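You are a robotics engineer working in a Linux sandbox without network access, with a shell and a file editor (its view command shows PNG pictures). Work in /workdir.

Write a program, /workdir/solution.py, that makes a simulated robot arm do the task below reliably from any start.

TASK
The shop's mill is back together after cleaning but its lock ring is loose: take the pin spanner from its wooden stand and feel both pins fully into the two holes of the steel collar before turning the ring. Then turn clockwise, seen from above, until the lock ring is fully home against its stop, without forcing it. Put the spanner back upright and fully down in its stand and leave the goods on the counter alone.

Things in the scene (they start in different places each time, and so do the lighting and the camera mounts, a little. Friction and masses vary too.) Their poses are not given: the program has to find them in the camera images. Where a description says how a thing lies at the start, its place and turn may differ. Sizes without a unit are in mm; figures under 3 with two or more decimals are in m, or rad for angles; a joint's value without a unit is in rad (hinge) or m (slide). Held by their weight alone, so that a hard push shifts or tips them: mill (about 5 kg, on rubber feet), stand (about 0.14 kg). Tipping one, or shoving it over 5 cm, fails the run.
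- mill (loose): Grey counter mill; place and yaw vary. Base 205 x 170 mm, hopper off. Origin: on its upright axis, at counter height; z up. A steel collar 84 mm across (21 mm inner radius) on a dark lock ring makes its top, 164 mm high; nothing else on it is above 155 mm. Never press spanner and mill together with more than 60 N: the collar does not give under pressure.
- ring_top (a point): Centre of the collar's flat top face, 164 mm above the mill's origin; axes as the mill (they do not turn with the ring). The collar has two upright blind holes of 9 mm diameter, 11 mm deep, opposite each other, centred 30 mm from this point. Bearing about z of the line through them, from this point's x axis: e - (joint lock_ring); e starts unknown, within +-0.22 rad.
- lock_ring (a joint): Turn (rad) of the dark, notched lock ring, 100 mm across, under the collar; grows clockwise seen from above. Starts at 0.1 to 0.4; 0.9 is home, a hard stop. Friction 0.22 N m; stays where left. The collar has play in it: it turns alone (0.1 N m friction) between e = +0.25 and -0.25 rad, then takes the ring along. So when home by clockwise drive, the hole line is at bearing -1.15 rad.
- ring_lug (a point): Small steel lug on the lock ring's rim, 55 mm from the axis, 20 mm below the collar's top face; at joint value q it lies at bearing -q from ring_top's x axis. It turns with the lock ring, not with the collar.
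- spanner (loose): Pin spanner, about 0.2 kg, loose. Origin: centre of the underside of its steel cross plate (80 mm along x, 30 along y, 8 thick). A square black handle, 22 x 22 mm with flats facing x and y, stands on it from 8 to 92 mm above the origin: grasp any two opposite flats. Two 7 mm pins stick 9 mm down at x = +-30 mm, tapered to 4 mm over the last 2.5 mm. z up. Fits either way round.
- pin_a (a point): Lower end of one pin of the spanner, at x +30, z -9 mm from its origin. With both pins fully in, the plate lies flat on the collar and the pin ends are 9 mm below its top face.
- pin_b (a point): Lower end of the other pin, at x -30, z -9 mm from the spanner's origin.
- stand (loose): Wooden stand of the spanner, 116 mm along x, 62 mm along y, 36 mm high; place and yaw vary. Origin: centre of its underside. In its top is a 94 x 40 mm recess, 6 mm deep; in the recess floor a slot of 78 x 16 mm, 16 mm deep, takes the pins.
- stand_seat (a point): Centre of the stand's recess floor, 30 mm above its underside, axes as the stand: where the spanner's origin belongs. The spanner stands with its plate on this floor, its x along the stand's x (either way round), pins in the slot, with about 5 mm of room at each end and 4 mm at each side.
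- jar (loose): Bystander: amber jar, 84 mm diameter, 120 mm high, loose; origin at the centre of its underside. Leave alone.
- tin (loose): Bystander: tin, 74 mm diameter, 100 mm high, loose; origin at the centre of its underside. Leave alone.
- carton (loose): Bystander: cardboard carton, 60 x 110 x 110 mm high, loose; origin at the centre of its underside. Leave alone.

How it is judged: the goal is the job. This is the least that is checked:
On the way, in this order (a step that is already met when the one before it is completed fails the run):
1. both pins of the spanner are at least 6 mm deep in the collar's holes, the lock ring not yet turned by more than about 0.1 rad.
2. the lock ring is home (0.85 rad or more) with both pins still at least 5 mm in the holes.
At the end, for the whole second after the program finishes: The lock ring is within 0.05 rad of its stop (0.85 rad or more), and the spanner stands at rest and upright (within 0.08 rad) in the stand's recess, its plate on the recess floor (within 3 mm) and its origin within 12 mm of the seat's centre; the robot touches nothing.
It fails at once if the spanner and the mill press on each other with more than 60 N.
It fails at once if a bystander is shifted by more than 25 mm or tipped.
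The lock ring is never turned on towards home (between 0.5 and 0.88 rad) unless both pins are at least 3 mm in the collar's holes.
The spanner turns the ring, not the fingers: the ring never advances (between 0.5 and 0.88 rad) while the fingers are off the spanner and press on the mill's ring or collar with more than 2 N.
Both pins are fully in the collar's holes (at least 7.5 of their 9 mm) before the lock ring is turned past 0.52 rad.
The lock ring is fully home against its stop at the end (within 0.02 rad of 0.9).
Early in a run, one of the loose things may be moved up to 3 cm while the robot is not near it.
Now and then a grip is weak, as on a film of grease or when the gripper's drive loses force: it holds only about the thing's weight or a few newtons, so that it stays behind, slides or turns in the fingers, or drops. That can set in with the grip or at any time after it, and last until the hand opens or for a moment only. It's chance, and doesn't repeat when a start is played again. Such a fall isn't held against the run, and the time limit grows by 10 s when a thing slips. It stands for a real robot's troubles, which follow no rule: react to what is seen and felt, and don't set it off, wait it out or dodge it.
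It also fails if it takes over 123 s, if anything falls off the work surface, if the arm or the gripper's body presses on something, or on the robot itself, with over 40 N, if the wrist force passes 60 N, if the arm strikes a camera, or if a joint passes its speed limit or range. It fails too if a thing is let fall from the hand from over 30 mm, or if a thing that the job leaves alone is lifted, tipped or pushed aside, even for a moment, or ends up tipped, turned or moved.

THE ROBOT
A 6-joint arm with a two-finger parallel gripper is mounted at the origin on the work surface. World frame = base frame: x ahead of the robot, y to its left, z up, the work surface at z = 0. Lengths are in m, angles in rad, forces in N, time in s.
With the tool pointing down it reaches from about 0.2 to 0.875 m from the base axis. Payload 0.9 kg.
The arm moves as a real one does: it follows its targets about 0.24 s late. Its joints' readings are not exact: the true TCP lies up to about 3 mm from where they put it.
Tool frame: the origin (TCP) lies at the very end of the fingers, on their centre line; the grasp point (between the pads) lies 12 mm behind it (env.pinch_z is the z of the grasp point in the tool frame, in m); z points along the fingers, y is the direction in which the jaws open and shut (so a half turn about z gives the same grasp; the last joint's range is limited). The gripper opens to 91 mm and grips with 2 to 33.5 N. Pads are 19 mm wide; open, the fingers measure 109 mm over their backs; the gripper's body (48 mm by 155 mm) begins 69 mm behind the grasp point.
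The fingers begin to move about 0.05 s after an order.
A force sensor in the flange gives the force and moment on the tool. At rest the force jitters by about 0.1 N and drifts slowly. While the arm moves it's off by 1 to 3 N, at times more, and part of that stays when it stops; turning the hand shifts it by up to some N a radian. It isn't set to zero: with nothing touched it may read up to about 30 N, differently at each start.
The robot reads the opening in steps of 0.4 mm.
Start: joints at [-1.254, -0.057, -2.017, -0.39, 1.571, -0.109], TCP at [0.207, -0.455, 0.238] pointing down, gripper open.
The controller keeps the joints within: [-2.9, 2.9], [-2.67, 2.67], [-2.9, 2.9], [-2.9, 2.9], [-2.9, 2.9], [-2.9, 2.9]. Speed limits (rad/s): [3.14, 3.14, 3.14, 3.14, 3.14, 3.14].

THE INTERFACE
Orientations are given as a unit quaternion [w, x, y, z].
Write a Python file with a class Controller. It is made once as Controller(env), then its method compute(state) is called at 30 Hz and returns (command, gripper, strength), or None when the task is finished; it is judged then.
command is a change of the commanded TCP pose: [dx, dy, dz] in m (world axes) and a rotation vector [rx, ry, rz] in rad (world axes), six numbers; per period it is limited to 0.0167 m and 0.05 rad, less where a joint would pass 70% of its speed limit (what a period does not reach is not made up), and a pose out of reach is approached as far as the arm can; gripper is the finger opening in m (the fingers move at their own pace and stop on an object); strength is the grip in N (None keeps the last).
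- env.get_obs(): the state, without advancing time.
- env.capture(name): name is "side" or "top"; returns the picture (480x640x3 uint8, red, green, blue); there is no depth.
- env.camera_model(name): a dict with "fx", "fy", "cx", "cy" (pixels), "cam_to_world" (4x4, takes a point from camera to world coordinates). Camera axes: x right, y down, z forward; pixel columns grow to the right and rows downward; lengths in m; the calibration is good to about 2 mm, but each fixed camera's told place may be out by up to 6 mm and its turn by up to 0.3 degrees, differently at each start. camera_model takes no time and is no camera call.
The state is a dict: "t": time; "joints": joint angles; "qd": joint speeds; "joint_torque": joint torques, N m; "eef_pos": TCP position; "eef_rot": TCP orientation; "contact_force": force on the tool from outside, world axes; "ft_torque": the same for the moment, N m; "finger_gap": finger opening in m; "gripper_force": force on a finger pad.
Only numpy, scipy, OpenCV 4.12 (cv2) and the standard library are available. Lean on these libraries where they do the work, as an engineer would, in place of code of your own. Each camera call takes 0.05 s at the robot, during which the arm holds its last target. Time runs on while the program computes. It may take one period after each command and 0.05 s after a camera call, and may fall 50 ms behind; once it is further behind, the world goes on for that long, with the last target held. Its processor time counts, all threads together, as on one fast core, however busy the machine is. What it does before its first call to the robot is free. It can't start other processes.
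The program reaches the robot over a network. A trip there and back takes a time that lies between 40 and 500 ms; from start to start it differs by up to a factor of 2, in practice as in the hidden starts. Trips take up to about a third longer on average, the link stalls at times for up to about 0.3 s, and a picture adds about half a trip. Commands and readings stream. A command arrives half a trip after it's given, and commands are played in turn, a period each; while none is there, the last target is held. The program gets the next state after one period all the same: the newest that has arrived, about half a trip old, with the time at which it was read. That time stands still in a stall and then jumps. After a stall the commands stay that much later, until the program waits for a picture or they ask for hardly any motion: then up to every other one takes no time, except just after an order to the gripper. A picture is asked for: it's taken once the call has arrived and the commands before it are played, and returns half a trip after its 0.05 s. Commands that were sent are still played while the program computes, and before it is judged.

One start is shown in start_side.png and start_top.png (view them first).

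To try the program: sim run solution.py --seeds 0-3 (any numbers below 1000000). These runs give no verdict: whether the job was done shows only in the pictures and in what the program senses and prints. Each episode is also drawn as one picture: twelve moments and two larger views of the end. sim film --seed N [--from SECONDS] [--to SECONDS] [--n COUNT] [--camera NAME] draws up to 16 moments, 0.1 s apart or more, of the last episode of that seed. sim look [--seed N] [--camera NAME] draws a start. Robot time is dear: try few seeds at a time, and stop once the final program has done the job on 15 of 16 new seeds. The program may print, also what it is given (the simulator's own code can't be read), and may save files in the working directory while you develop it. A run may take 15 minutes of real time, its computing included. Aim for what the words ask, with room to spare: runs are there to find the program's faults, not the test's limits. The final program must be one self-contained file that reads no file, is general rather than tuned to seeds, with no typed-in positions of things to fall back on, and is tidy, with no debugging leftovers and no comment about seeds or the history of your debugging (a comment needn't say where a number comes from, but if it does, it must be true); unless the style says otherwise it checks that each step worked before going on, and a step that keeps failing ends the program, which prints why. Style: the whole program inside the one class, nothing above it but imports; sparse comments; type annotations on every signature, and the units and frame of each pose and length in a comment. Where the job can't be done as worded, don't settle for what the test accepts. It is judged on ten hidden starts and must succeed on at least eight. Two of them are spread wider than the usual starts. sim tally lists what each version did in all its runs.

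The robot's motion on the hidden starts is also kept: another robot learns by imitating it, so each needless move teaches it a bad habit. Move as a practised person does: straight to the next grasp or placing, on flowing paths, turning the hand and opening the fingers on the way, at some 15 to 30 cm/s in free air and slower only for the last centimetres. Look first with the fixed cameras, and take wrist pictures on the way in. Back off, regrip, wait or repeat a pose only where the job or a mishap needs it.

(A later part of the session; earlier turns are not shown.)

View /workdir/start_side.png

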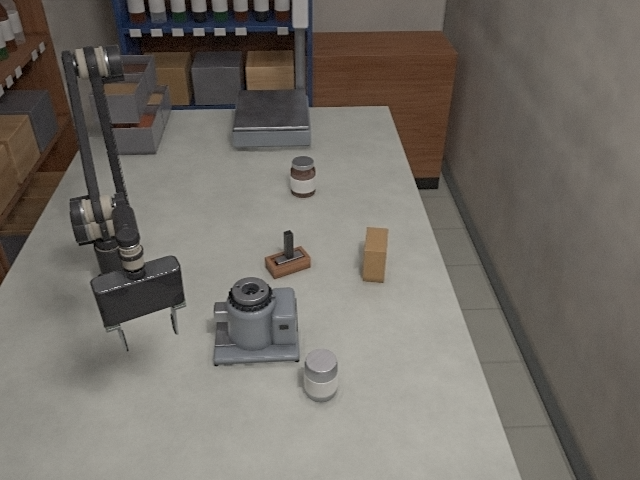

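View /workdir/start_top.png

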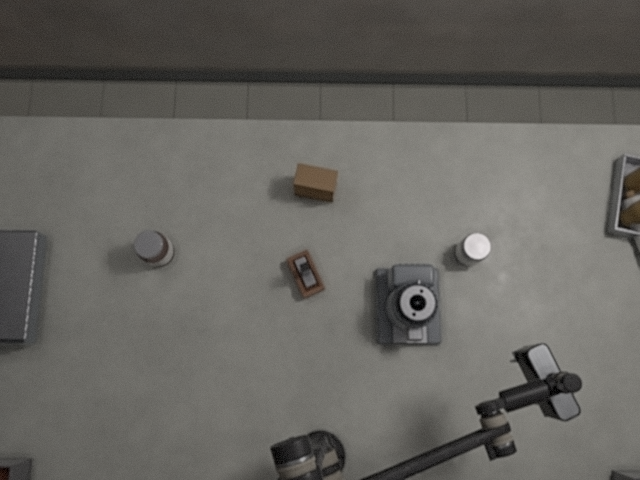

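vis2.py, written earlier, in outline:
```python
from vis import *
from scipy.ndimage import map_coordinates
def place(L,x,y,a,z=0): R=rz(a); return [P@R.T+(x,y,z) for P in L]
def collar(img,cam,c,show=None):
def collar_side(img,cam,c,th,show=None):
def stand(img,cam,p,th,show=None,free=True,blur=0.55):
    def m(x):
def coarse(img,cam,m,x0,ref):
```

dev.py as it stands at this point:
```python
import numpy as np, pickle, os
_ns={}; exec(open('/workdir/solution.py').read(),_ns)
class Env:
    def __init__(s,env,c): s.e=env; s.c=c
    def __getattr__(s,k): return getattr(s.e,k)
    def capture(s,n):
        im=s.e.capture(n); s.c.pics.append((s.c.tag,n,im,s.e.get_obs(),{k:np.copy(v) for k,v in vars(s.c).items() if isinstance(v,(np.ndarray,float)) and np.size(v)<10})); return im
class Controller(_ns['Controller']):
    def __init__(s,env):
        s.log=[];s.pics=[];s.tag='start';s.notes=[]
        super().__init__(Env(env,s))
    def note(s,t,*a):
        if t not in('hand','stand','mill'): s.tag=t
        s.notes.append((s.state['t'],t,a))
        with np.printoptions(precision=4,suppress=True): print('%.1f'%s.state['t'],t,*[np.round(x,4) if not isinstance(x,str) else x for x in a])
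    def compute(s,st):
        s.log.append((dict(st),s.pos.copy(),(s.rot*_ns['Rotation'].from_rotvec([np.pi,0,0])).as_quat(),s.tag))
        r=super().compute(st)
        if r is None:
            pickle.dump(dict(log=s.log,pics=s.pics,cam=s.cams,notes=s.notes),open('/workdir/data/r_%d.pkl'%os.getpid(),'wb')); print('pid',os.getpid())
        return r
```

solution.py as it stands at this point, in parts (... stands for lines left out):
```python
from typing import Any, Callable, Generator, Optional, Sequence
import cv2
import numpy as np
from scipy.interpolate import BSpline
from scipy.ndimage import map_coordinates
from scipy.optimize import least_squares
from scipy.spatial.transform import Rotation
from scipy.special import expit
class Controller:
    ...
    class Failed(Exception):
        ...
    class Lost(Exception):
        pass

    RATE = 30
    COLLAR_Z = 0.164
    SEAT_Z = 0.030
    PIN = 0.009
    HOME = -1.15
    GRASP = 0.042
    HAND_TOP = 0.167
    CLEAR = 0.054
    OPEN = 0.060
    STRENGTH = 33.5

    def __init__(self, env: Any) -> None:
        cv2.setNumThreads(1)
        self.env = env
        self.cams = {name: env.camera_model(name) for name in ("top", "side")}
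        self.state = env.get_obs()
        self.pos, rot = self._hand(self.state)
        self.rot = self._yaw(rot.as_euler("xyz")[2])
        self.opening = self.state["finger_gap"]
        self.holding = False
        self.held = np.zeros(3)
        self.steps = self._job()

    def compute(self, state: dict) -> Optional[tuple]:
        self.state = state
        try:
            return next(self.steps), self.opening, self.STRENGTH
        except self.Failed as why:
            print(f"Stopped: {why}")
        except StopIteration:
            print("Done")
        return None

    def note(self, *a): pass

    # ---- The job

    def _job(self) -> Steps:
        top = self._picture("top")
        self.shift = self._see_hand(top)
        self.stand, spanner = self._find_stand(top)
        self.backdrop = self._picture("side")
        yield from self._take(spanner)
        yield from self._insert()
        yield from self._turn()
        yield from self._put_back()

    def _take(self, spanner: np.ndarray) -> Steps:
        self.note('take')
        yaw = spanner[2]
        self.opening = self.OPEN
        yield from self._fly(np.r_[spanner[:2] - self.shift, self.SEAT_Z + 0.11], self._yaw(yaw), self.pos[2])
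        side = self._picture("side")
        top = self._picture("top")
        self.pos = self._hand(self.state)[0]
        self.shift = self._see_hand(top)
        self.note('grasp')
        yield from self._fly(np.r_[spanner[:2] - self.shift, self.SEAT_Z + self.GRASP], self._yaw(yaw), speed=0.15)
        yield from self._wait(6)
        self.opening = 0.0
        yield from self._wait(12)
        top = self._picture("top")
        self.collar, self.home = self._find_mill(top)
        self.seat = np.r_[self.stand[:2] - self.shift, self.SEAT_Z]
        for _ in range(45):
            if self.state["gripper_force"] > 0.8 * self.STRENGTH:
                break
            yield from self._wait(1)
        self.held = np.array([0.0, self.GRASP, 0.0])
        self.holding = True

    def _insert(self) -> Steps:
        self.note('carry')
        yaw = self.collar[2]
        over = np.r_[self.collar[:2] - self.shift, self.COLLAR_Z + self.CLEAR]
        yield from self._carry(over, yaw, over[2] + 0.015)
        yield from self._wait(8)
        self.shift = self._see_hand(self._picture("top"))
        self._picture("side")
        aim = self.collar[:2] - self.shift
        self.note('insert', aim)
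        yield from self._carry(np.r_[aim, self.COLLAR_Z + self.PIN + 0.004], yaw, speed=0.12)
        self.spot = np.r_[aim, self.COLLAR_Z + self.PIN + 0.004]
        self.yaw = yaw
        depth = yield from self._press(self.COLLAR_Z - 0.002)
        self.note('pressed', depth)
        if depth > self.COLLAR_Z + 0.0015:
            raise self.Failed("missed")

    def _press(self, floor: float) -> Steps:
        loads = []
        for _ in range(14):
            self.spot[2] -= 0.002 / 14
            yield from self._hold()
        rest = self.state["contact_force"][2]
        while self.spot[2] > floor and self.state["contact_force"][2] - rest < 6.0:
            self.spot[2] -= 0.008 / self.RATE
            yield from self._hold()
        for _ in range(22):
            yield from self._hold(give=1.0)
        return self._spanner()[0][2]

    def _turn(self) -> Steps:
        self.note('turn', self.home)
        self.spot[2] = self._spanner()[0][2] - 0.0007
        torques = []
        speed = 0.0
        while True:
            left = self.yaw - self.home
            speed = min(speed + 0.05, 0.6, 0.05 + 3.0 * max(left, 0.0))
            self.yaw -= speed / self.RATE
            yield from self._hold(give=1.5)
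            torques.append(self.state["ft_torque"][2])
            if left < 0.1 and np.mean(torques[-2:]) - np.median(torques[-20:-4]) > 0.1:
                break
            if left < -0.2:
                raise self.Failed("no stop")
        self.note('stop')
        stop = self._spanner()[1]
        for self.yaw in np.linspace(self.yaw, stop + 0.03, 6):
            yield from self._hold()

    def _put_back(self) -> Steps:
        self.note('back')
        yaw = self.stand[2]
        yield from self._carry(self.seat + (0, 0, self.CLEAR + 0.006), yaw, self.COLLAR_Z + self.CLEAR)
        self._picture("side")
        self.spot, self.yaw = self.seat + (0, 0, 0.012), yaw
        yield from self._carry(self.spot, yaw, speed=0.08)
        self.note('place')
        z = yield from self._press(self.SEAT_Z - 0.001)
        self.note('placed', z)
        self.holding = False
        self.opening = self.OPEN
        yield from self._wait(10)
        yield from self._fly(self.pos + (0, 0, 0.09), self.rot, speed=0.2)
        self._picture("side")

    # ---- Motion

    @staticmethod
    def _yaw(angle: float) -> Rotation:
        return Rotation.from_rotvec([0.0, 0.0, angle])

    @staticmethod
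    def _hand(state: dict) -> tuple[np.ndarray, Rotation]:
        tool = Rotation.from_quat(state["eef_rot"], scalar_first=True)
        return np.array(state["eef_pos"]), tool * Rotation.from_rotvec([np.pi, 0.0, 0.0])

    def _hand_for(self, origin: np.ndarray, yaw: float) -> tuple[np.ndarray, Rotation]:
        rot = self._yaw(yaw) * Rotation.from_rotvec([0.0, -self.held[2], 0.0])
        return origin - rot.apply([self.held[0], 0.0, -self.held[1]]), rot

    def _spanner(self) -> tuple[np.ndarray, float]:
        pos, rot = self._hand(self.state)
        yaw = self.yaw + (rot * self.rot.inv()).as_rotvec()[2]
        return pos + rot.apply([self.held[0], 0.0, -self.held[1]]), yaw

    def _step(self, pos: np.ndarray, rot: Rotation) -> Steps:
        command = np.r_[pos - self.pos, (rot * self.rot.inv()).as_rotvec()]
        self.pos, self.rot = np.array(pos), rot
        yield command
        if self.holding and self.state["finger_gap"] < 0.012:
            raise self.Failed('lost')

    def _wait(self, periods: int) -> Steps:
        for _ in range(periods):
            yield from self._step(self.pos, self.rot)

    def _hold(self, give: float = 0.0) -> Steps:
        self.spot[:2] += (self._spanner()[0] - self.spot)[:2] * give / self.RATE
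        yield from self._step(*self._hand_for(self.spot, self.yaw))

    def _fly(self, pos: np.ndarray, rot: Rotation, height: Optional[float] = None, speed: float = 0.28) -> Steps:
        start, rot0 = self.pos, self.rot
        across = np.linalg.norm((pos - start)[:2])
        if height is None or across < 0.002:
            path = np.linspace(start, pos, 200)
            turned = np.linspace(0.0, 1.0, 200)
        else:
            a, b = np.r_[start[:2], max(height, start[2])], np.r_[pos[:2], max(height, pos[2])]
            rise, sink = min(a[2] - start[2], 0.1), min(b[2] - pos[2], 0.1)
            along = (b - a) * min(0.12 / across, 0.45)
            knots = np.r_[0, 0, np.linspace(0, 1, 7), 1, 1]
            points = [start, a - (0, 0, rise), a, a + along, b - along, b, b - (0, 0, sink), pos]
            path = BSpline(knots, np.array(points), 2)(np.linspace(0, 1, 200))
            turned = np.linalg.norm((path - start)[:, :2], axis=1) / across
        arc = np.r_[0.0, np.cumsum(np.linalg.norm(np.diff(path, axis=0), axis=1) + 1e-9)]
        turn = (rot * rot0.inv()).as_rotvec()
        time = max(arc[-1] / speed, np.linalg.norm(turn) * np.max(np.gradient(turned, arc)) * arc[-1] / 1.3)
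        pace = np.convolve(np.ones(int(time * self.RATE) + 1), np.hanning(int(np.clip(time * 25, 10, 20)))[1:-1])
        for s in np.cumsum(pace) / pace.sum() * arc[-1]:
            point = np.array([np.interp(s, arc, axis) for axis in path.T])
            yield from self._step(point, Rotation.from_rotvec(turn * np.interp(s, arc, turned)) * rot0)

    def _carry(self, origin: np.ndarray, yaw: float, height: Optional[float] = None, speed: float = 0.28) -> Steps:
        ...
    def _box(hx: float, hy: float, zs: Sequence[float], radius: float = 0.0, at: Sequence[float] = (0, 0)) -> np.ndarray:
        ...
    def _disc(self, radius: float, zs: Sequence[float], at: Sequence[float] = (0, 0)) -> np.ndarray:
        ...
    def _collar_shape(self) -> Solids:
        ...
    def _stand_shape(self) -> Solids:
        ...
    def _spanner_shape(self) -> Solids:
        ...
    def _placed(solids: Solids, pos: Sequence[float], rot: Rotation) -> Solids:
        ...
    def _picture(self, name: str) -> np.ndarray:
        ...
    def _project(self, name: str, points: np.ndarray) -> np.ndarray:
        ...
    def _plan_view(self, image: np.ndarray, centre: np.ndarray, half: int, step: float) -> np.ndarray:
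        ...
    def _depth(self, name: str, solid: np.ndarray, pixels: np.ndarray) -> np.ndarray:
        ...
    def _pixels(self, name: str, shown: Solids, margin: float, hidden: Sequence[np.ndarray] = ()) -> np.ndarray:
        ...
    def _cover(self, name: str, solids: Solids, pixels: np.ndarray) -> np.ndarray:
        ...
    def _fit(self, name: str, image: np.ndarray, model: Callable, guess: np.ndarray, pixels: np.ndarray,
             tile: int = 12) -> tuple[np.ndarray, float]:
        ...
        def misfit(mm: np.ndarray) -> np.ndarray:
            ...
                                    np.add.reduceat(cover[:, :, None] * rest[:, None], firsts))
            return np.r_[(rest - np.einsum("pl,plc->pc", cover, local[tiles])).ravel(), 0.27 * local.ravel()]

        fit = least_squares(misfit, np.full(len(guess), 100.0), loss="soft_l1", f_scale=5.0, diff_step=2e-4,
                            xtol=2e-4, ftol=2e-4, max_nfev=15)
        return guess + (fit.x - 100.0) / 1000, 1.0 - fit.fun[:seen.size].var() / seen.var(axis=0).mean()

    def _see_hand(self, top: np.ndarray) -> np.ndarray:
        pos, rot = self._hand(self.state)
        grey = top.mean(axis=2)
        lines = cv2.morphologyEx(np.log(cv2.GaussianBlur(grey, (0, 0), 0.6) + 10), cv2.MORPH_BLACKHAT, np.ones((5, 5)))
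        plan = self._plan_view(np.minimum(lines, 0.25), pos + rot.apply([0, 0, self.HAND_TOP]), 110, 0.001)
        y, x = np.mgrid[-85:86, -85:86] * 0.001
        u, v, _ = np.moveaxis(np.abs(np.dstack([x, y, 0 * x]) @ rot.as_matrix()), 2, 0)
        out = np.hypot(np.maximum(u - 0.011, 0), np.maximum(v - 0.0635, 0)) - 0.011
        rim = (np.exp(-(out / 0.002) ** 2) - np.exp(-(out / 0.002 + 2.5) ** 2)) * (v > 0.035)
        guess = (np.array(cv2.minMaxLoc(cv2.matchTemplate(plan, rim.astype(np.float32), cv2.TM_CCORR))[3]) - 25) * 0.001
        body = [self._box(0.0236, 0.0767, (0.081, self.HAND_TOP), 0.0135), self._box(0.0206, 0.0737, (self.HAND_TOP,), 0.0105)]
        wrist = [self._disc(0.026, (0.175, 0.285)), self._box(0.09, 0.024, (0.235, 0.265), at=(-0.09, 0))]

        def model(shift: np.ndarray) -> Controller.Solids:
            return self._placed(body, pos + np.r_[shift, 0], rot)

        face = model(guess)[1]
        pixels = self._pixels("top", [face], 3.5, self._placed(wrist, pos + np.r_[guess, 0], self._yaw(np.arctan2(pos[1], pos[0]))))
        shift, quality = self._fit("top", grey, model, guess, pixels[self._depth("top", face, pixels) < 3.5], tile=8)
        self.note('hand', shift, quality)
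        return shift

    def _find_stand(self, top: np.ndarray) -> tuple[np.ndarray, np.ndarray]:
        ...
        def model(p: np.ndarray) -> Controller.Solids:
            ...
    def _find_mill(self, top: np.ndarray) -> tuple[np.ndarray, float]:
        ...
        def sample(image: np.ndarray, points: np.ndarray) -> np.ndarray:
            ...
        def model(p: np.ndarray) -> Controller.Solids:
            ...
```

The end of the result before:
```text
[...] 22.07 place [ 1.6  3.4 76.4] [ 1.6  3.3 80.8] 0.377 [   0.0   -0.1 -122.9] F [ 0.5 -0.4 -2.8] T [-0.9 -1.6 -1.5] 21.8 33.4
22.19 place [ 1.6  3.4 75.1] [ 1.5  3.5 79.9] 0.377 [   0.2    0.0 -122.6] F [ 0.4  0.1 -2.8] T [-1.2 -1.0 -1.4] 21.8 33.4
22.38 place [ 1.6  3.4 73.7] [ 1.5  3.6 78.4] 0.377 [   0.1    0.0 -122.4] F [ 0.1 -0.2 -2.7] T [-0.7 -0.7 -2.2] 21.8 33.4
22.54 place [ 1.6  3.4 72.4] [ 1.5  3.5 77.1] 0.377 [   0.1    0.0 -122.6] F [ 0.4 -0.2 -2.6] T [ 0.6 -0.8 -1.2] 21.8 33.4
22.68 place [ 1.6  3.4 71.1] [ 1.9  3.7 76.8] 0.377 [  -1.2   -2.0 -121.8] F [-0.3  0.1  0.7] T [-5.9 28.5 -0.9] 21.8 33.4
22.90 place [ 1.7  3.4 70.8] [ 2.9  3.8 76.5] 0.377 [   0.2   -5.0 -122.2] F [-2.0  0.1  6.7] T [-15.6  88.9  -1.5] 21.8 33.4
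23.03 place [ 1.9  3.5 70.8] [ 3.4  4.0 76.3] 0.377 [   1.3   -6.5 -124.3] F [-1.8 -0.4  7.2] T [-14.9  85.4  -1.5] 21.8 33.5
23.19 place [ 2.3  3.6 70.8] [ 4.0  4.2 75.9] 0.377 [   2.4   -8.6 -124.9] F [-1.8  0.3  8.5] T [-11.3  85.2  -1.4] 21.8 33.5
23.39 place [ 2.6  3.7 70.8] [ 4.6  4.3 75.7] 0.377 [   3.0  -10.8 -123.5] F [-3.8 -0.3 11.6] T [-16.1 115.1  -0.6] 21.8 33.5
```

```bash
cd /workdir; cat > v6.py <<'E'
from vis2 import *
import sys
r=[]
for f in sys.argv[1:]:
    d=pickle.load(open(f'data/r_{f}.pkl','rb'));S=d['cam']['side']
    t,c,im,o,v=[p for p in d['pics'] if p[0]=='carry' and p[1]=='side'][0]
    R=Ro.from_quat(o['eef_rot'],scalar_first=True).as_matrix()@np.diag([1,-1,-1])
    w=collar_side(im,S,v['collar'][:2],v['collar'][2])[0]; w=collar_side(im,S,w,v['collar'][2])[0]
    p=o['eef_pos']+np.r_[v['shift']+w-v['collar'][:2],0]
    c0=np.round(proj(S,p)); k=10
    a=cv2.resize(cv2.getRectSubPix(im,(47,81),c0),None,fx=k,fy=k,interpolation=cv2.INTER_CUBIC); b=a.copy()
    f=lambda k: np.vstack([prism(.0095,.002,(0,),at=(0,k*.013)),prism(.0095,.0045,(.075,),at=(0,k*.0155))])
    for P in [Q@R.T+p for Q in [SPA[1]-(0,0,.0424),SPA[2]-(0,0,.0424),f(-1),prism(.024,.0775,(.081,.167),.0135)]]+place(COL[2:],*w,v['collar'][2]):
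        uv=((proj(S,P)-c0+(23.5,40.5))*k).astype(np.int32); cv2.polylines(b,[cv2.convexHull(uv)],True,(255,0,0),1)
    r.append(np.vstack([a,b]))
cv2.imwrite('pics/z.png',np.hstack(r)[:,:,::-1])
E
python3 v6.py 11380 11382 11385 11388
```

View /workdir/pics/z.png

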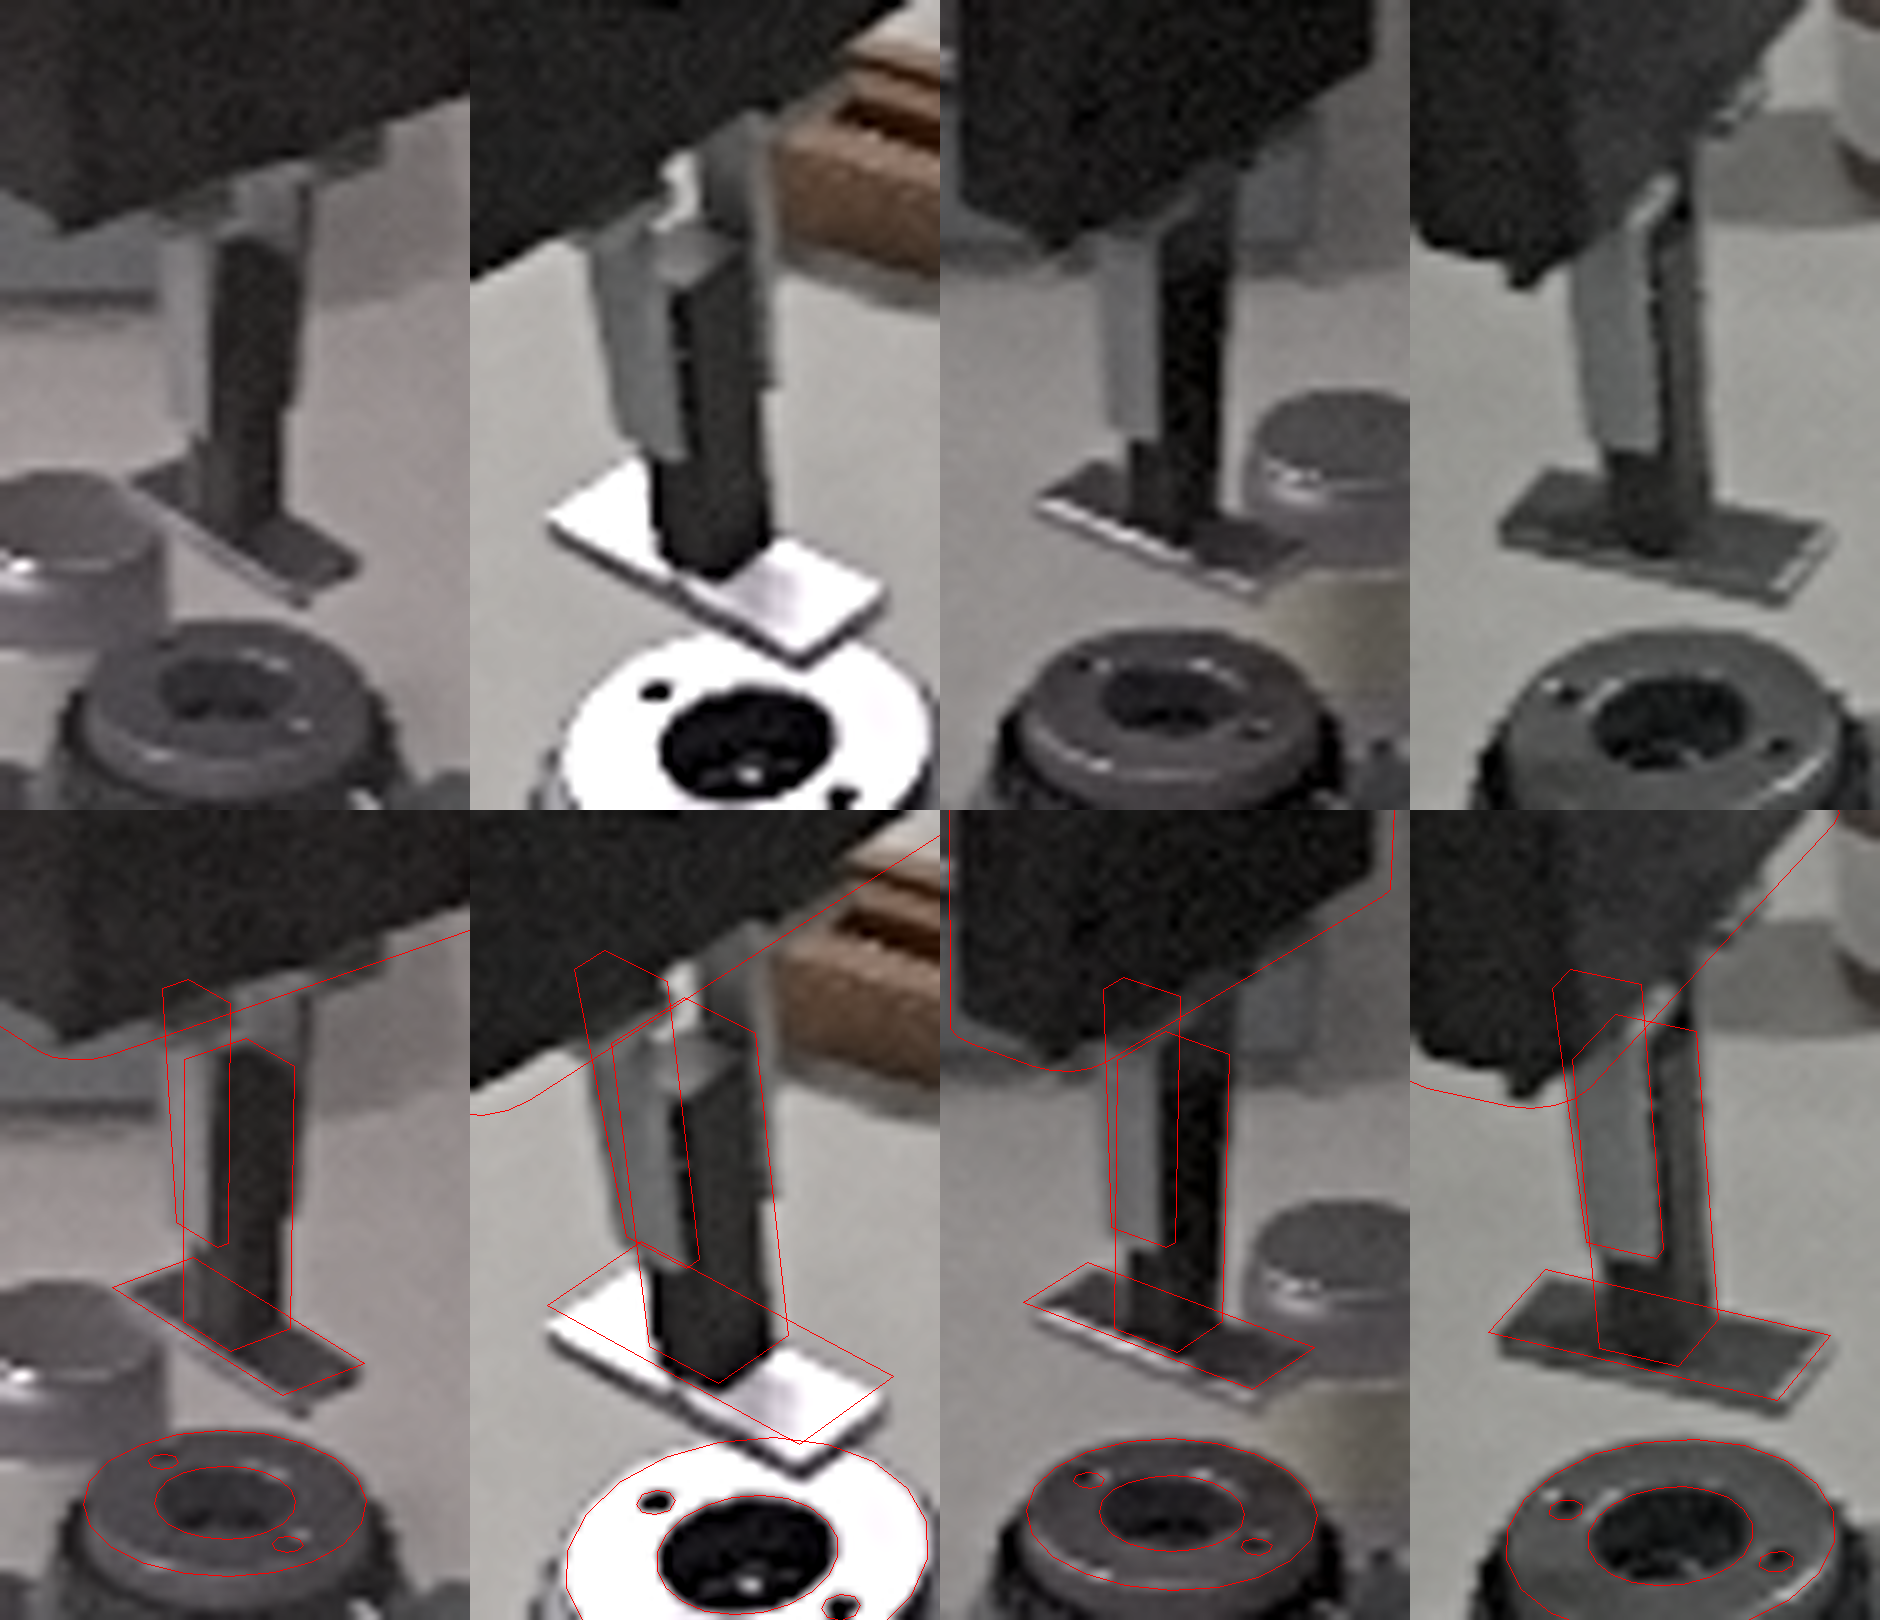

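```bash
cd /workdir; cat >> solution.py <<'E'

    def _to_plane(self, name: str, point: np.ndarray, shift: Sequence[float]) -> np.ndarray:
        slopes = (self._project(name, point + np.eye(3)[:2] * 0.01) - self._project(name, point)) / 0.01
        return np.linalg.solve(slopes.T, shift)

    def _side_collar(self, side: np.ndarray, guess: np.ndarray, hidden: Sequence[np.ndarray] = ()) -> np.ndarray:
        grey, shape = side.mean(axis=2), self._collar_shape()

        def model(xy: np.ndarray) -> Controller.Solids:
            return self._placed(shape, (*xy, 0), self._yaw(guess[2]))

        pixels = self._pixels("side", model(guess[:2])[1:2], 2.5)
        basis = np.linalg.qr(self._cover("side", model(guess[:2]), pixels))[0]
        shifts = np.mgrid[-17:18, -12:13].reshape(2, -1).T
        at = np.clip(pixels + shifts[:, None], 0, (639, 479))
        seen = grey[at[..., 1], at[..., 0]]
        seen -= seen.mean(axis=1, keepdims=True)
        explained = ((seen @ basis) ** 2).sum(axis=1) / (seen ** 2).sum(axis=1)
        xy = guess[:2] + self._to_plane("side", np.r_[guess[:2], self.COLLAR_Z], shifts[np.argmax(explained)])
        xy, q = self._fit("side", grey, model, xy, self._pixels("side", model(xy)[1:2], 2.5, hidden))
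        self.note('scollar', xy - guess[:2], explained.max(), q)
        return xy

    def _see_held(self, side: np.ndarray, shift: np.ndarray, hidden: Sequence[np.ndarray] = ()) -> tuple:
        pos, rot = self._hand(self.state)
        grey = side.mean(axis=2)
        view = rot.inv().apply(np.asarray(self.cams["side"]["cam_to_world"])[:3, 3] - pos)
        sx, sy = np.sign(view[:2])
        near, far = (np.vstack([self._box(0.0095, 0.002, (0.0,), at=(0, 0.013 * s)),
                                self._box(0.0095, 0.0045, (0.08,), at=(0, 0.0155 * s))]) for s in (sy, -sy))
        body = self._box(0.0236, 0.0767, (0.081, self.HAND_TOP), 0.0135)
        spanner = [self._box(0.04, 0.015, (0.004, 0.007)), self._box(0.039, 0.014, (0.008,)),
                   self._box(0.011, 0.011, (0.008, 0.092)), self._box(0.0, 0.011, (0.008, 0.092), at=(0.011 * sx, 0))]

        def model(p: np.ndarray) -> Controller.Solids:
            tool = self._placed(spanner, (p[2], 0, -p[3]), Rotation.from_rotvec([0, p[4] / 0.05, 0]))
            return self._placed([far, *tool, near], pos + np.r_[p[:2], 0], rot)

        hidden = [*hidden, *self._placed([body], pos + np.r_[shift, -0.005], rot)]
        p = np.r_[shift, self.held * (1, 1, 0.05)]
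        drops = p + np.outer(np.arange(-0.012, 0.048, 0.002), [0, 0, 0, 1, 0])
        pixels = self._pixels("side", [np.vstack([model(drops[0])[2], model(drops[-1])[1]])], 2.0, hidden)
        p = drops[np.argmin([np.sum(self._misfit("side", grey, pixels, 12)(model(d)) ** 2) for d in drops])]
        pixels = self._pixels("side", model(p), 3.5, hidden)
        p, q = self._fit("side", grey, model, p, pixels)
        nominal = self.held * (1, 1, 0.05)

        def rigid(r: np.ndarray) -> Controller.Solids:
            return [model(np.r_[p[:2], nominal])[0], *model(np.r_[r, nominal])[1:-1], model(np.r_[p[:2], nominal])[-1]]

        r, q2 = self._fit("side", grey, rigid, p[:2] + rot.apply([p[2], 0, 0])[:2], pixels)
        return p, q, r, q2, model
E
python3 - <<'E'
s=open('solution.py').read()
a=s.index("    def _fit("); b=s.index("    def _see_hand(")
s=s[:a]+'''    def _misfit(self, name: str, image: np.ndarray, pixels: np.ndarray, tile: int) -> Callable:
        keys = (pixels // tile) @ (1, 1000)
        pixels = pixels[np.argsort(keys)]
        _, firsts, tiles = np.unique(np.sort(keys), return_index=True, return_inverse=True)
        seen = image[pixels[:, 1], pixels[:, 0]].reshape(len(pixels), -1).astype(float)
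        spots = pixels.astype(float)

        def misfit(solids: Controller.Solids) -> np.ndarray:
            cover = self._cover(name, solids, spots)
            eye = np.eye(cover.shape[1])
            rest = seen - cover @ np.linalg.solve(cover.T @ cover + 1e-3 * eye, cover.T @ seen)
            local = np.linalg.solve(np.add.reduceat(cover[:, :, None] * cover[:, None], firsts) + 0.3 * eye,
                                    np.add.reduceat(cover[:, :, None] * rest[:, None], firsts))
            return np.r_[(rest - np.einsum("pl,plc->pc", cover, local[tiles])).ravel(), 0.27 * local.ravel()]

        return misfit

    def _fit(self, name: str, image: np.ndarray, model: Callable, guess: np.ndarray, pixels: np.ndarray,
             tile: int = 12) -> tuple[np.ndarray, float]:
        misfit = self._misfit(name, image, pixels, tile)

        def residuals(mm: np.ndarray) -> np.ndarray:
            return misfit(model(guess + (mm - 100.0) / 1000))

        fit = least_squares(residuals, np.full(len(guess), 100.0), loss="soft_l1", f_scale=5.0, diff_step=2e-4,
                            xtol=2e-4, ftol=2e-4, max_nfev=15)
        seen = image[pixels[:, 1], pixels[:, 0]]
        return guess + (fit.x - 100.0) / 1000, 1.0 - fit.fun[:seen.size].var() / seen.var(axis=0).mean()

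'''+s[b:]
open('solution.py','w').write(s)
E
cat > off.py <<'E'
import os; os.environ['OPENBLAS_NUM_THREADS']='1'
import numpy as np,pickle,cv2,sys,time,glob
from solution import Controller
np.set_printoptions(precision=1,suppress=True,linewidth=220,floatmode='fixed',sign=' ')
def mk(d):
    c=Controller.__new__(Controller); c.cams=d['cam']; c.note=lambda *a:None; return c
def img(n,im):
    im=im.astype(np.float32); return cv2.GaussianBlur(im,(0,0),0.6) if n=='side' else im
def draw(c,im,solids,centre,size=(57,81),k=7,name='side'):
    c0=np.round(c._project(name,centre)); a=cv2.resize(cv2.getRectSubPix(im,size,c0),None,fx=k,fy=k,interpolation=cv2.INTER_CUBIC)
    for P in solids:
        uv=((c._project(name,P)-c0+np.array(size)/2)*k).astype(np.int32); cv2.polylines(a,[cv2.convexHull(uv)],True,(255,0,0),1)
    return a
def sheet(ims,n,f='pics/z.png'):
    ims=ims+[ims[0]*0]*(-len(ims)%n); cv2.imwrite(f,np.vstack([np.hstack(ims[i:i+n]) for i in range(0,len(ims),n)])[:,:,::-1])
E
cat > t1.py <<'E'
from off import *
ims=[]
for f in sys.argv[1:]:
    d=pickle.load(open(f'data/r_{f}.pkl','rb')); c=mk(d); P=d['pics']
    c0,_=c._find_mill(img('top',P[0][2])); ss=c._side_collar(img('side',P[1][2]),c0)-c0[:2]
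    for t,n,im,o,v in P:
        if n!='side' or t not in('carry','back'): continue
        c.state=o; c.held=v['held']; S=img(n,im); t0=time.time()
        if t=='carry': w=c._side_collar(S,v['collar']+np.r_[ss,0])-v['collar'][:2]
        sh=w+v['shift']
        hid=c._placed(c._collar_shape()[1:2],(*(v['collar'][:2]+w),0),c._yaw(0))
        p,q,r,q2,m=c._see_held(S,sh,hid)
        print(f,t,(w-ss)*1e3,'hand',(p[:2]-sh)*1e3,'held',(p[2:]-c.held)*1e3,'%.2f'%q,'rigid',(r-sh)*1e3,'%.2f %.2fs'%(q2,time.time()-t0))
        ims.append(draw(c,im,m(p),o['eef_pos']+np.r_[sh,-0.01]))
sheet(ims,4)
E
python3 t1.py 11380 11382 11385 11388
```

View /workdir/pics/z.png

```text
11380 carry [-0.1  0.6] hand [-5.9 -0.5] held [10.2 -2.7  1.0] 0.93 rigid [ 0.8 -5.0] 0.93 0.18s
11380 back [-0.1  0.6] hand [-4.9  5.8] held [ 2.3 -0.8 -0.7] 0.95 rigid [-2.9  5.8] 0.95 0.15s
11382 carry [-0.1  0.2] hand [-2.8 -0.6] held [ 3.5  4.6 -0.6] 0.92 rigid [ 0.1 -8.2] 0.92 0.24s
11385 carry [ 0.3 -0.1] hand [-5.1 -3.0] held [ 3.9 -2.6  0.0] 0.93 rigid [-1.8 -0.7] 0.93 0.21s
11388 carry [-0.3 -0.8] hand [-1.3 -2.0] held [ 0.7  1.1 -2.2] 0.94 rigid [-1.7 -2.6] 0.93 0.25s
11388 back [-0.3 -0.8] hand [-1.6  5.2] held [-0.4  3.9 -1.2] 0.97 rigid [-2.9 -1.1] 0.97 0.16s
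```

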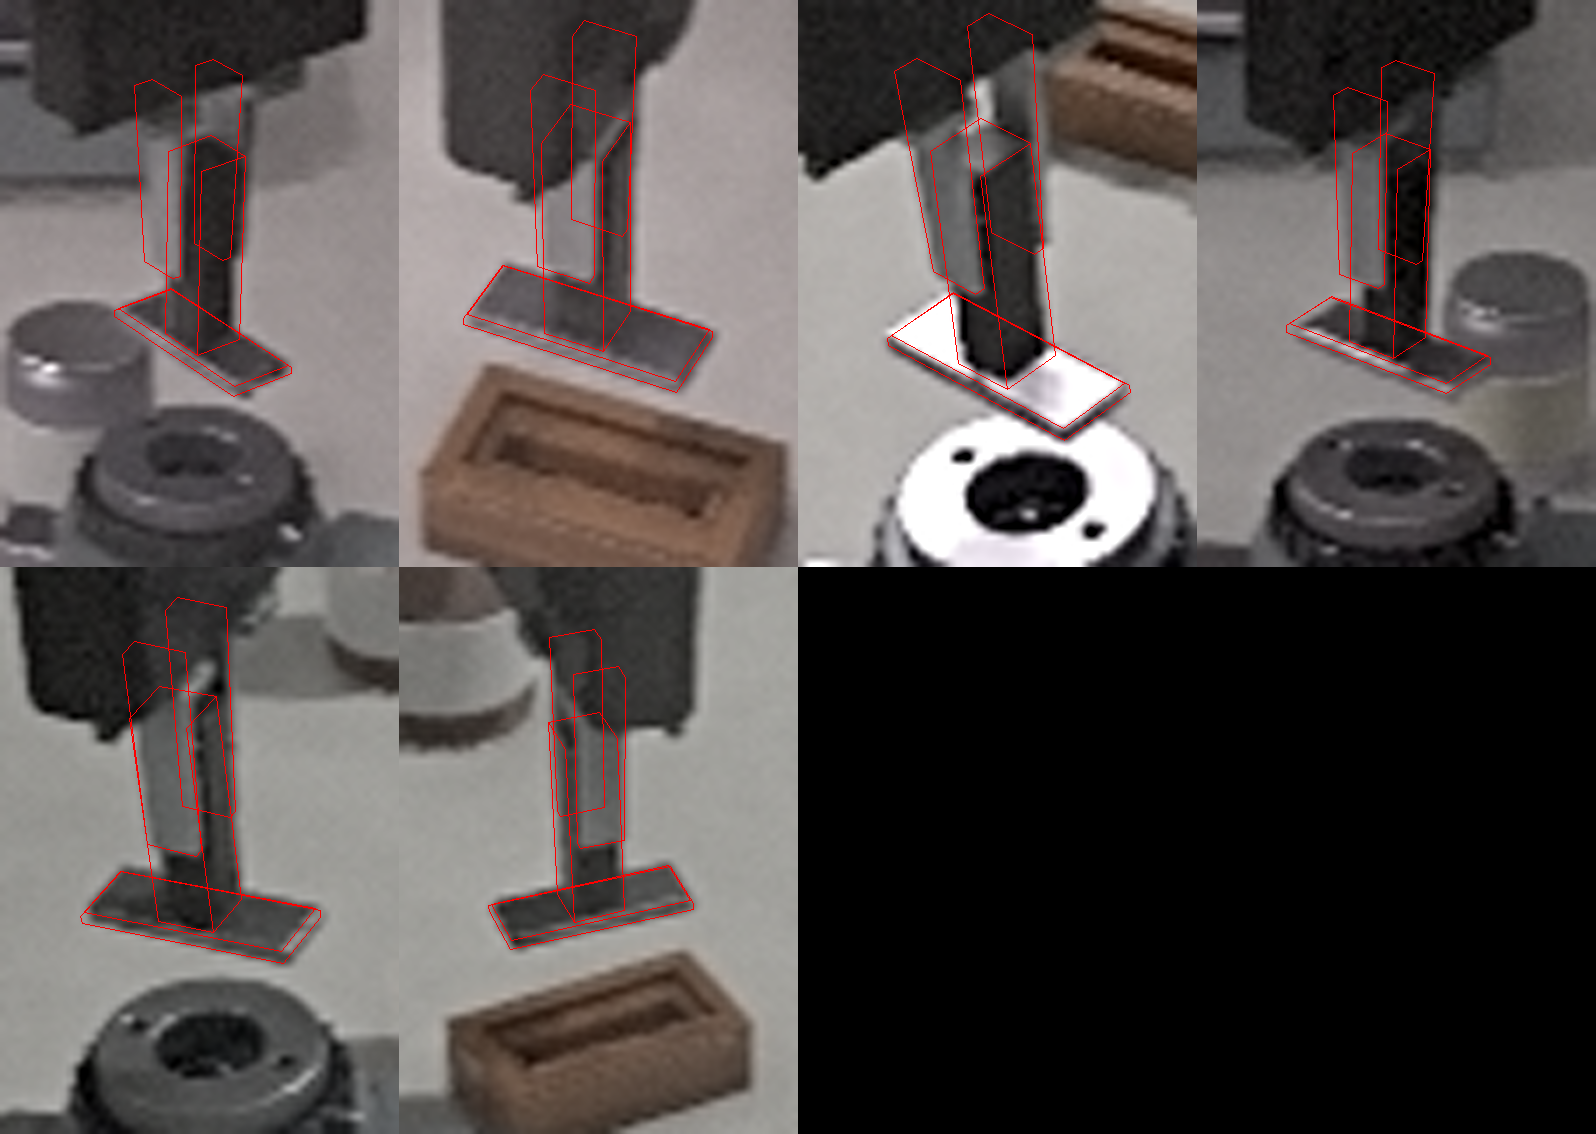

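```bash
cd /workdir; python3 - <<'E'
s=open('solution.py').read()
s=s.replace("GRASP = 0.042","GRASP = 0.048")
a=s.index("    def _see_held(")
s=s[:a]+'''    def _see_held(self, side: np.ndarray, shift: np.ndarray, hidden: Sequence[np.ndarray] = ()) -> tuple:
        pos, rot = self._hand(self.state)
        pos, grey = pos + np.r_[shift, 0], side.mean(axis=2)
        origin = pos + rot.apply([self.held[0], 0, -self.held[1]])
        upright = rot * Rotation.from_rotvec([0, self.held[2], 0])
        facing = np.sign(upright.inv().apply(np.asarray(self.cams["side"]["cam_to_world"])[:3, 3] - pos))
        shape = [self._box(0.04, 0.015, (0.004, 0.007)), self._box(0.039, 0.014, (0.008,)),
                 self._box(0.011, 0.011, (0.008, 0.092), 0.002),
                 self._box(0.001, 0.01, (0.008, 0.092), at=(0.0095 * facing[0], 0))]
        hidden = [*hidden, *self._placed([self._box(0.016, 0.02, (0.001, 0.1))], pos, rot)]

        def model(p: np.ndarray) -> Controller.Solids:
            return self._placed(shape, origin + (p[0], 0, p[1]), upright)

        tries = np.array([(0.0, z) for z in np.arange(self.held[1] - 0.094, 0.014, 0.002)])
        pixels = self._pixels("side", [np.vstack([model(tries[0])[0], model(tries[-1])[1]])], 2.0, hidden)
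        misfit = self._misfit("side", grey, pixels, 100)
        p = tries[np.argmin([np.sum(misfit(model(p)) ** 2) for p in tries])]
        p, quality = self._fit("side", grey, model, p, self._pixels("side", model(p), 3.5, hidden))
        return p, quality, model
'''
a=s.index("    def _job("); b=s.index("    # ---- Motion")
s=s[:a]+'''    def _job(self) -> Steps:
        self.first_top = top = self._picture("top")
        self.backdrop = self._picture("side")
        self.shift = self._see_hand(top)
        self.stand, spanner = self._find_stand(top)
        yield from self._take(spanner)
        yield from self._insert()
        yield from self._turn()
        yield from self._put_back()

    def _take(self, spanner: np.ndarray) -> Steps:
        self.note('take')
        yaw = spanner[2]
        self.opening = self.OPEN
        yield from self._fly(np.r_[spanner[:2] - self.shift, self.SEAT_Z + 0.11], self._yaw(yaw), self.pos[2])
        side = self._picture("side")
        top = self._picture("top")
        self.pos = self._hand(self.state)[0]
        self.shift = self._see_hand(top)
        self.note('grasp')
        yield from self._fly(np.r_[spanner[:2] - self.shift, self.SEAT_Z + self.GRASP], self._yaw(yaw), speed=0.15)
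        yield from self._wait(5)
        self.opening = 0.0
        yield from self._wait(2)
        top = self._picture("top")
        self.collar, self.home = self._find_mill(top)
        first = self._find_mill(self.first_top)[0]
        self.side_shift = self._side_collar(self.backdrop, first) - first[:2]
        self.seat = np.r_[self.stand[:2] - self.shift, self.SEAT_Z]
        for _ in range(45):
            if self.state["gripper_force"] > 0.8 * self.STRENGTH:
                break
            yield from self._wait(1)
        self.held = np.array([0.0, self.GRASP, 0.0])
        self.holding = True

    def _insert(self) -> Steps:
        self.note('carry')
        self.yaw = self.collar[2]
        over = np.r_[self.collar[:2] - self.shift, self.COLLAR_Z + self.CLEAR]
        yield from self._carry(over, self.yaw, over[2] + 0.015)
        yield from self._wait(6)
        self.shift = self._see_hand(self._picture("top"))
        side = self._picture("side")
        seen = self._side_collar(side, self.collar + np.r_[self.side_shift, 0])
        hidden = self._placed(self._collar_shape()[1:2], (*seen, 0), self._yaw(0))
        off, q, _ = self._see_held(side, self.shift + seen - self.collar[:2], hidden)
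        aim = self.collar[:2] - self.shift
        if abs(off[1]) > 0.003:
            self.held[1] -= off[1]
        aim[0] -= off[0] * 0.7
        self.note('insert', aim, off * 1000, q)
        self.spot = np.r_[aim, self.COLLAR_Z + self.PIN + 0.004]
        yield from self._carry(self.spot, self.yaw, speed=0.12)
        touch, slid = yield from self._press(self.COLLAR_Z)
        if touch > self.COLLAR_Z + 0.0035:
            yield from self._search(aim, touch)
            touch, slid = yield from self._press(self.COLLAR_Z)
        if touch > self.COLLAR_Z + 0.0035:
            raise self.Failed("missed")
        if slid > 0.001 or abs(off[1]) > 0.003:
            yield from self._regrip(self.COLLAR_Z)

    def _regrip(self, level: float) -> Steps:
        self.note('regrip')
        origin, self.yaw = self._spanner()
        self.opening = 0.034
        yield from self._wait(8)
        self.held = np.array([self.held[0], self.GRASP, 0.0])
        self.spot = np.r_[origin[:2], level]
        yield from self._carry(self.spot, self.yaw, speed=0.06)
        yield from self._wait(8)
        self.opening = 0.0
        yield from self._wait(30)

    def _search(self, aim: np.ndarray, face: float) -> Steps:
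        self.note('search')
        self.spot = np.r_[aim, face - 0.0012]
        for _ in range(12):
            yield from self._hold()
        angle = 0.0
        while angle < 6 * np.pi:
            radius = 0.0024 * angle / (2 * np.pi)
            angle += 0.007 / self.RATE / np.hypot(radius, 0.001)
            self.spot[:2] = aim + radius * np.array([np.cos(angle), np.sin(angle)])
            yield from self._hold()
            origin = self._spanner()[0]
            if origin[2] < face - 0.0007:
                self.note('dip', origin[:2] - aim, radius)
                self.spot[:2] = origin[:2]
                return

    def _press(self, level: float) -> Steps:
        touch, load = None, 0.0
        settle = 0
        while settle < 20:
            if self.spot[2] > level - 0.002 and load < 4.0:
                self.spot[2] -= 0.008 / self.RATE
            else:
                settle += 1
            yield from self._hold(give=self.rest is not None)
            height = self._spanner()[0][2]
            if self.rest is None:
                if height < level + self.PIN + 0.005:
                    self.rest = np.mean(self.wrenches[-5:], axis=0)
                continue
            load = np.mean(self.wrenches[-2:], axis=0)[2] - self.rest[2]
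            if load < 2.0:
                touch = None
            elif touch is None:
                touch = height
        touch = height if touch is None else touch
        self.note('pressed', (touch - level) * 1000, (touch - height) * 1000, load)
        return touch, touch - height

    def _turn(self) -> Steps:
        self.note('turn', self.home)
        self.spot[2] = self._spanner()[0][2] - 0.0006
        yaws, speed = [], 0.0
        while True:
            speed = min(speed + 0.05, 0.6, 0.05 + 3.5 * max(self.yaw - self.home, 0.0))
            self.yaw -= speed / self.RATE
            yield from self._hold(give=True)
            yaws.append(self._spanner()[1])
            torques = np.array(self.wrenches[-len(yaws):])[:, 5]
            before = torques[np.abs(np.array(yaws) - yaws[-1] - 0.075) < 0.06]
            rise = np.mean(torques[-2:]) - (np.median(before) if len(before) else self.rest[5])
            if rise > (0.12 if yaws[-1] < self.home + 0.15 else 0.4):
                break
            if self.yaw < self.home - 0.2:
                raise self.Failed("no stop")
        self.note('stop', yaws[-1] - self.home)
        for self.yaw in np.linspace(self.yaw, yaws[-1] + 0.03, 6):
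            yield from self._hold()

    def _put_back(self) -> Steps:
        self.note('back')
        self.yaw = self.stand[2]
        self.rest = None
        yield from self._carry(self.seat + (0, 0, self.CLEAR + 0.006), self.yaw, self.COLLAR_Z + 0.08)
        yield from self._wait(6)
        self._picture("side")
        self.spot = self.seat + (0, 0, 0.010)
        yield from self._carry(self.spot, self.yaw, speed=0.1)
        self.note('place')
        yield from self._press(self.SEAT_Z)
        self.holding = False
        self.opening = self.OPEN
        yield from self._wait(10)
        yield from self._fly(self.pos + (0, 0, 0.09), self.rot, speed=0.2)
        self._picture("side")
        self._picture("top")

'''+s[b:]
s=s.replace('''    def _hold(self, give: float = 0.0) -> Steps:
        self.spot[:2] += (self._spanner()[0] - self.spot)[:2] * give / self.RATE
''','''    def _hold(self, give: bool = False) -> Steps:
        if give:
            moment = self.wrenches[-1][3:] - self.rest[3:]
            force = np.array([-moment[1], moment[0]]) / 0.23
            self.spot[:2] += force * max(1.0 - 0.7 / (np.linalg.norm(force) + 1e-9), 0.0) * 0.0003 / self.RATE
''')
s=s.replace('''        self.state = state
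        try''','''        self.state = state
        self.wrenches.append(np.r_[state["contact_force"], state["ft_torque"]])
        try''')
s=s.replace("        self.steps = self._job()","        self.wrenches = []\n        self.rest = None\n        self.steps = self._job()")
s=s.replace('''        command = np.r_[pos - self.pos, (rot * self.rot.inv()).as_rotvec()]
        self.pos, self.rot = np.array(pos), rot
        yield command
''','''        move, turn = pos - self.pos, (rot * self.rot.inv()).as_rotvec()
        share = 1.0 / max(1.0, np.linalg.norm(move) / 0.012, np.linalg.norm(turn) / 0.048)
        self.pos, self.rot = self.pos + move * share, Rotation.from_rotvec(turn * share) * self.rot
        yield np.r_[move, turn] * share
''')
open('solution.py','w').write(s)
E
sed -i "s/if t not in('hand','stand','mill')/if t not in('hand','stand','mill','scollar')/; s/^        with np.print/        if t in('hand','stand','mill','scollar'): return\n        with np.print/" dev.py
sim run dev.py --seeds 6-11
```

```text
seed 6: ran (19.15 s, 1.02 s of it while the program computed)
  peaks (forces smoothed over 0.04 s; joint_speed as a share of its limit): {'wrist_N': 10.96, 'joint_speed': 0.28}
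  printed:
    0.9 take
    4.4 grasp
    6.6 carry
    10.5 insert [0.5067 0.1802] [-0.3965 -0.6301] 0.9049
    13.1 pressed 9.6436 0.4021 11.9791
    13.1 search
    16.9 dip [-0.0029  0.0008] 0.0039
    17.5 pressed 8.5038 -0.292 7.817
    Stopped: missed
    pid 14765
seed 7: ran (28.5 s, 0.65 s of it while the program computed)
  peaks (forces smoothed over 0.04 s; joint_speed as a share of its limit): {'wrist_N': 14.96, 'joint_speed': 0.32}
  printed:
    1.0 take
    5.6 grasp
    7.5 carry
    11.0 insert [ 0.4062 -0.076 ] [-0.7943 -2.1885] 0.9662
    14.3 pressed 0.6764 0.1041 9.0934
    14.3 turn -1.4038
    17.9 stop -0.0389
    18.1 back
    22.7 place
    24.9 pressed 0.3002 0.0846 9.5812
    Done
    pid 14769
seed 8: ran (27.01 s, 0.78 s of it while the program computed)
  peaks (forces smoothed over 0.04 s; joint_speed as a share of its limit): {'wrist_N': 9.19, 'joint_speed': 0.34}
  printed:
    0.9 take
    4.1 grasp
    6.1 carry
    10.1 insert [0.4582 0.2131] [1.7778 0.1318] 0.9503
    13.4 pressed 0.6941 0.098 8.1024
    13.4 turn -0.8952
    16.7 stop -0.0389
    16.9 back
    21.4 place
    23.6 pressed 0.2421 0.0479 10.0092
    Done
    pid 14770
seed 9: ran (29.19 s, 0.92 s of it while the program computed)
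  peaks (forces smoothed over 0.04 s; joint_speed as a share of its limit): {'wrist_N': 13.94, 'joint_speed': 0.24}
  printed:
    0.9 take
    6.0 grasp
    7.8 carry
    12.1 insert [ 0.4213 -0.2385] [-1.3335 -1.8709] 0.9507
    15.5 pressed 0.7692 0.2119 10.2594
    15.5 turn -0.8977
    18.4 stop -0.0365
    18.6 back
    23.2 place
    25.3 pressed 0.5843 0.135 8.8384
    Done
    pid 14775
seed 10: ran (27.71 s, 1.48 s of it while the program computed)
  peaks (forces smoothed over 0.04 s; joint_speed as a share of its limit): {'wrist_N': 7.9, 'joint_speed': 0.59}
  printed:
    0.8 take
    4.1 grasp
    6.9 carry
    10.8 insert [0.4733 0.1183] [-0.4359 -1.6954] 0.9193
    14.1 pressed 0.8715 0.1923 8.8711
    14.1 turn -1.4661
    17.5 stop -0.0563
    17.7 back
    22.0 place
    24.2 pressed 0.3019 0.0093 9.1413
    Done
    pid 16176
seed 11: ran (26.97 s, 0.81 s of it while the program computed)
  peaks (forces smoothed over 0.04 s; joint_speed as a share of its limit): {'wrist_N': 11.04, 'joint_speed': 0.48}
  printed:
    0.8 take
    3.6 grasp
    5.9 carry
    9.6 insert [0.4335 0.1266] [1.3061 0.153 ] 0.8843
    12.7 pressed 0.8903 0.1302 10.5672
    12.7 turn -1.5742
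    17.0 stop -0.056
    17.2 back
    21.3 place
    23.5 pressed 0.4406 0.064 10.7741
    Done
    pid 16464
seed 6 drawn, picture: /workdir/pics/film_30_6.png
seed 7 drawn, picture: /workdir/pics/film_30_7.png
seed 8 drawn, picture: /workdir/pics/film_30_8.png
seed 9 drawn, picture: /workdir/pics/film_30_9.png
seed 10 drawn, picture: /workdir/pics/film_30_10.png
seed 11 drawn, picture: /workdir/pics/film_30_11.png
6 run
```

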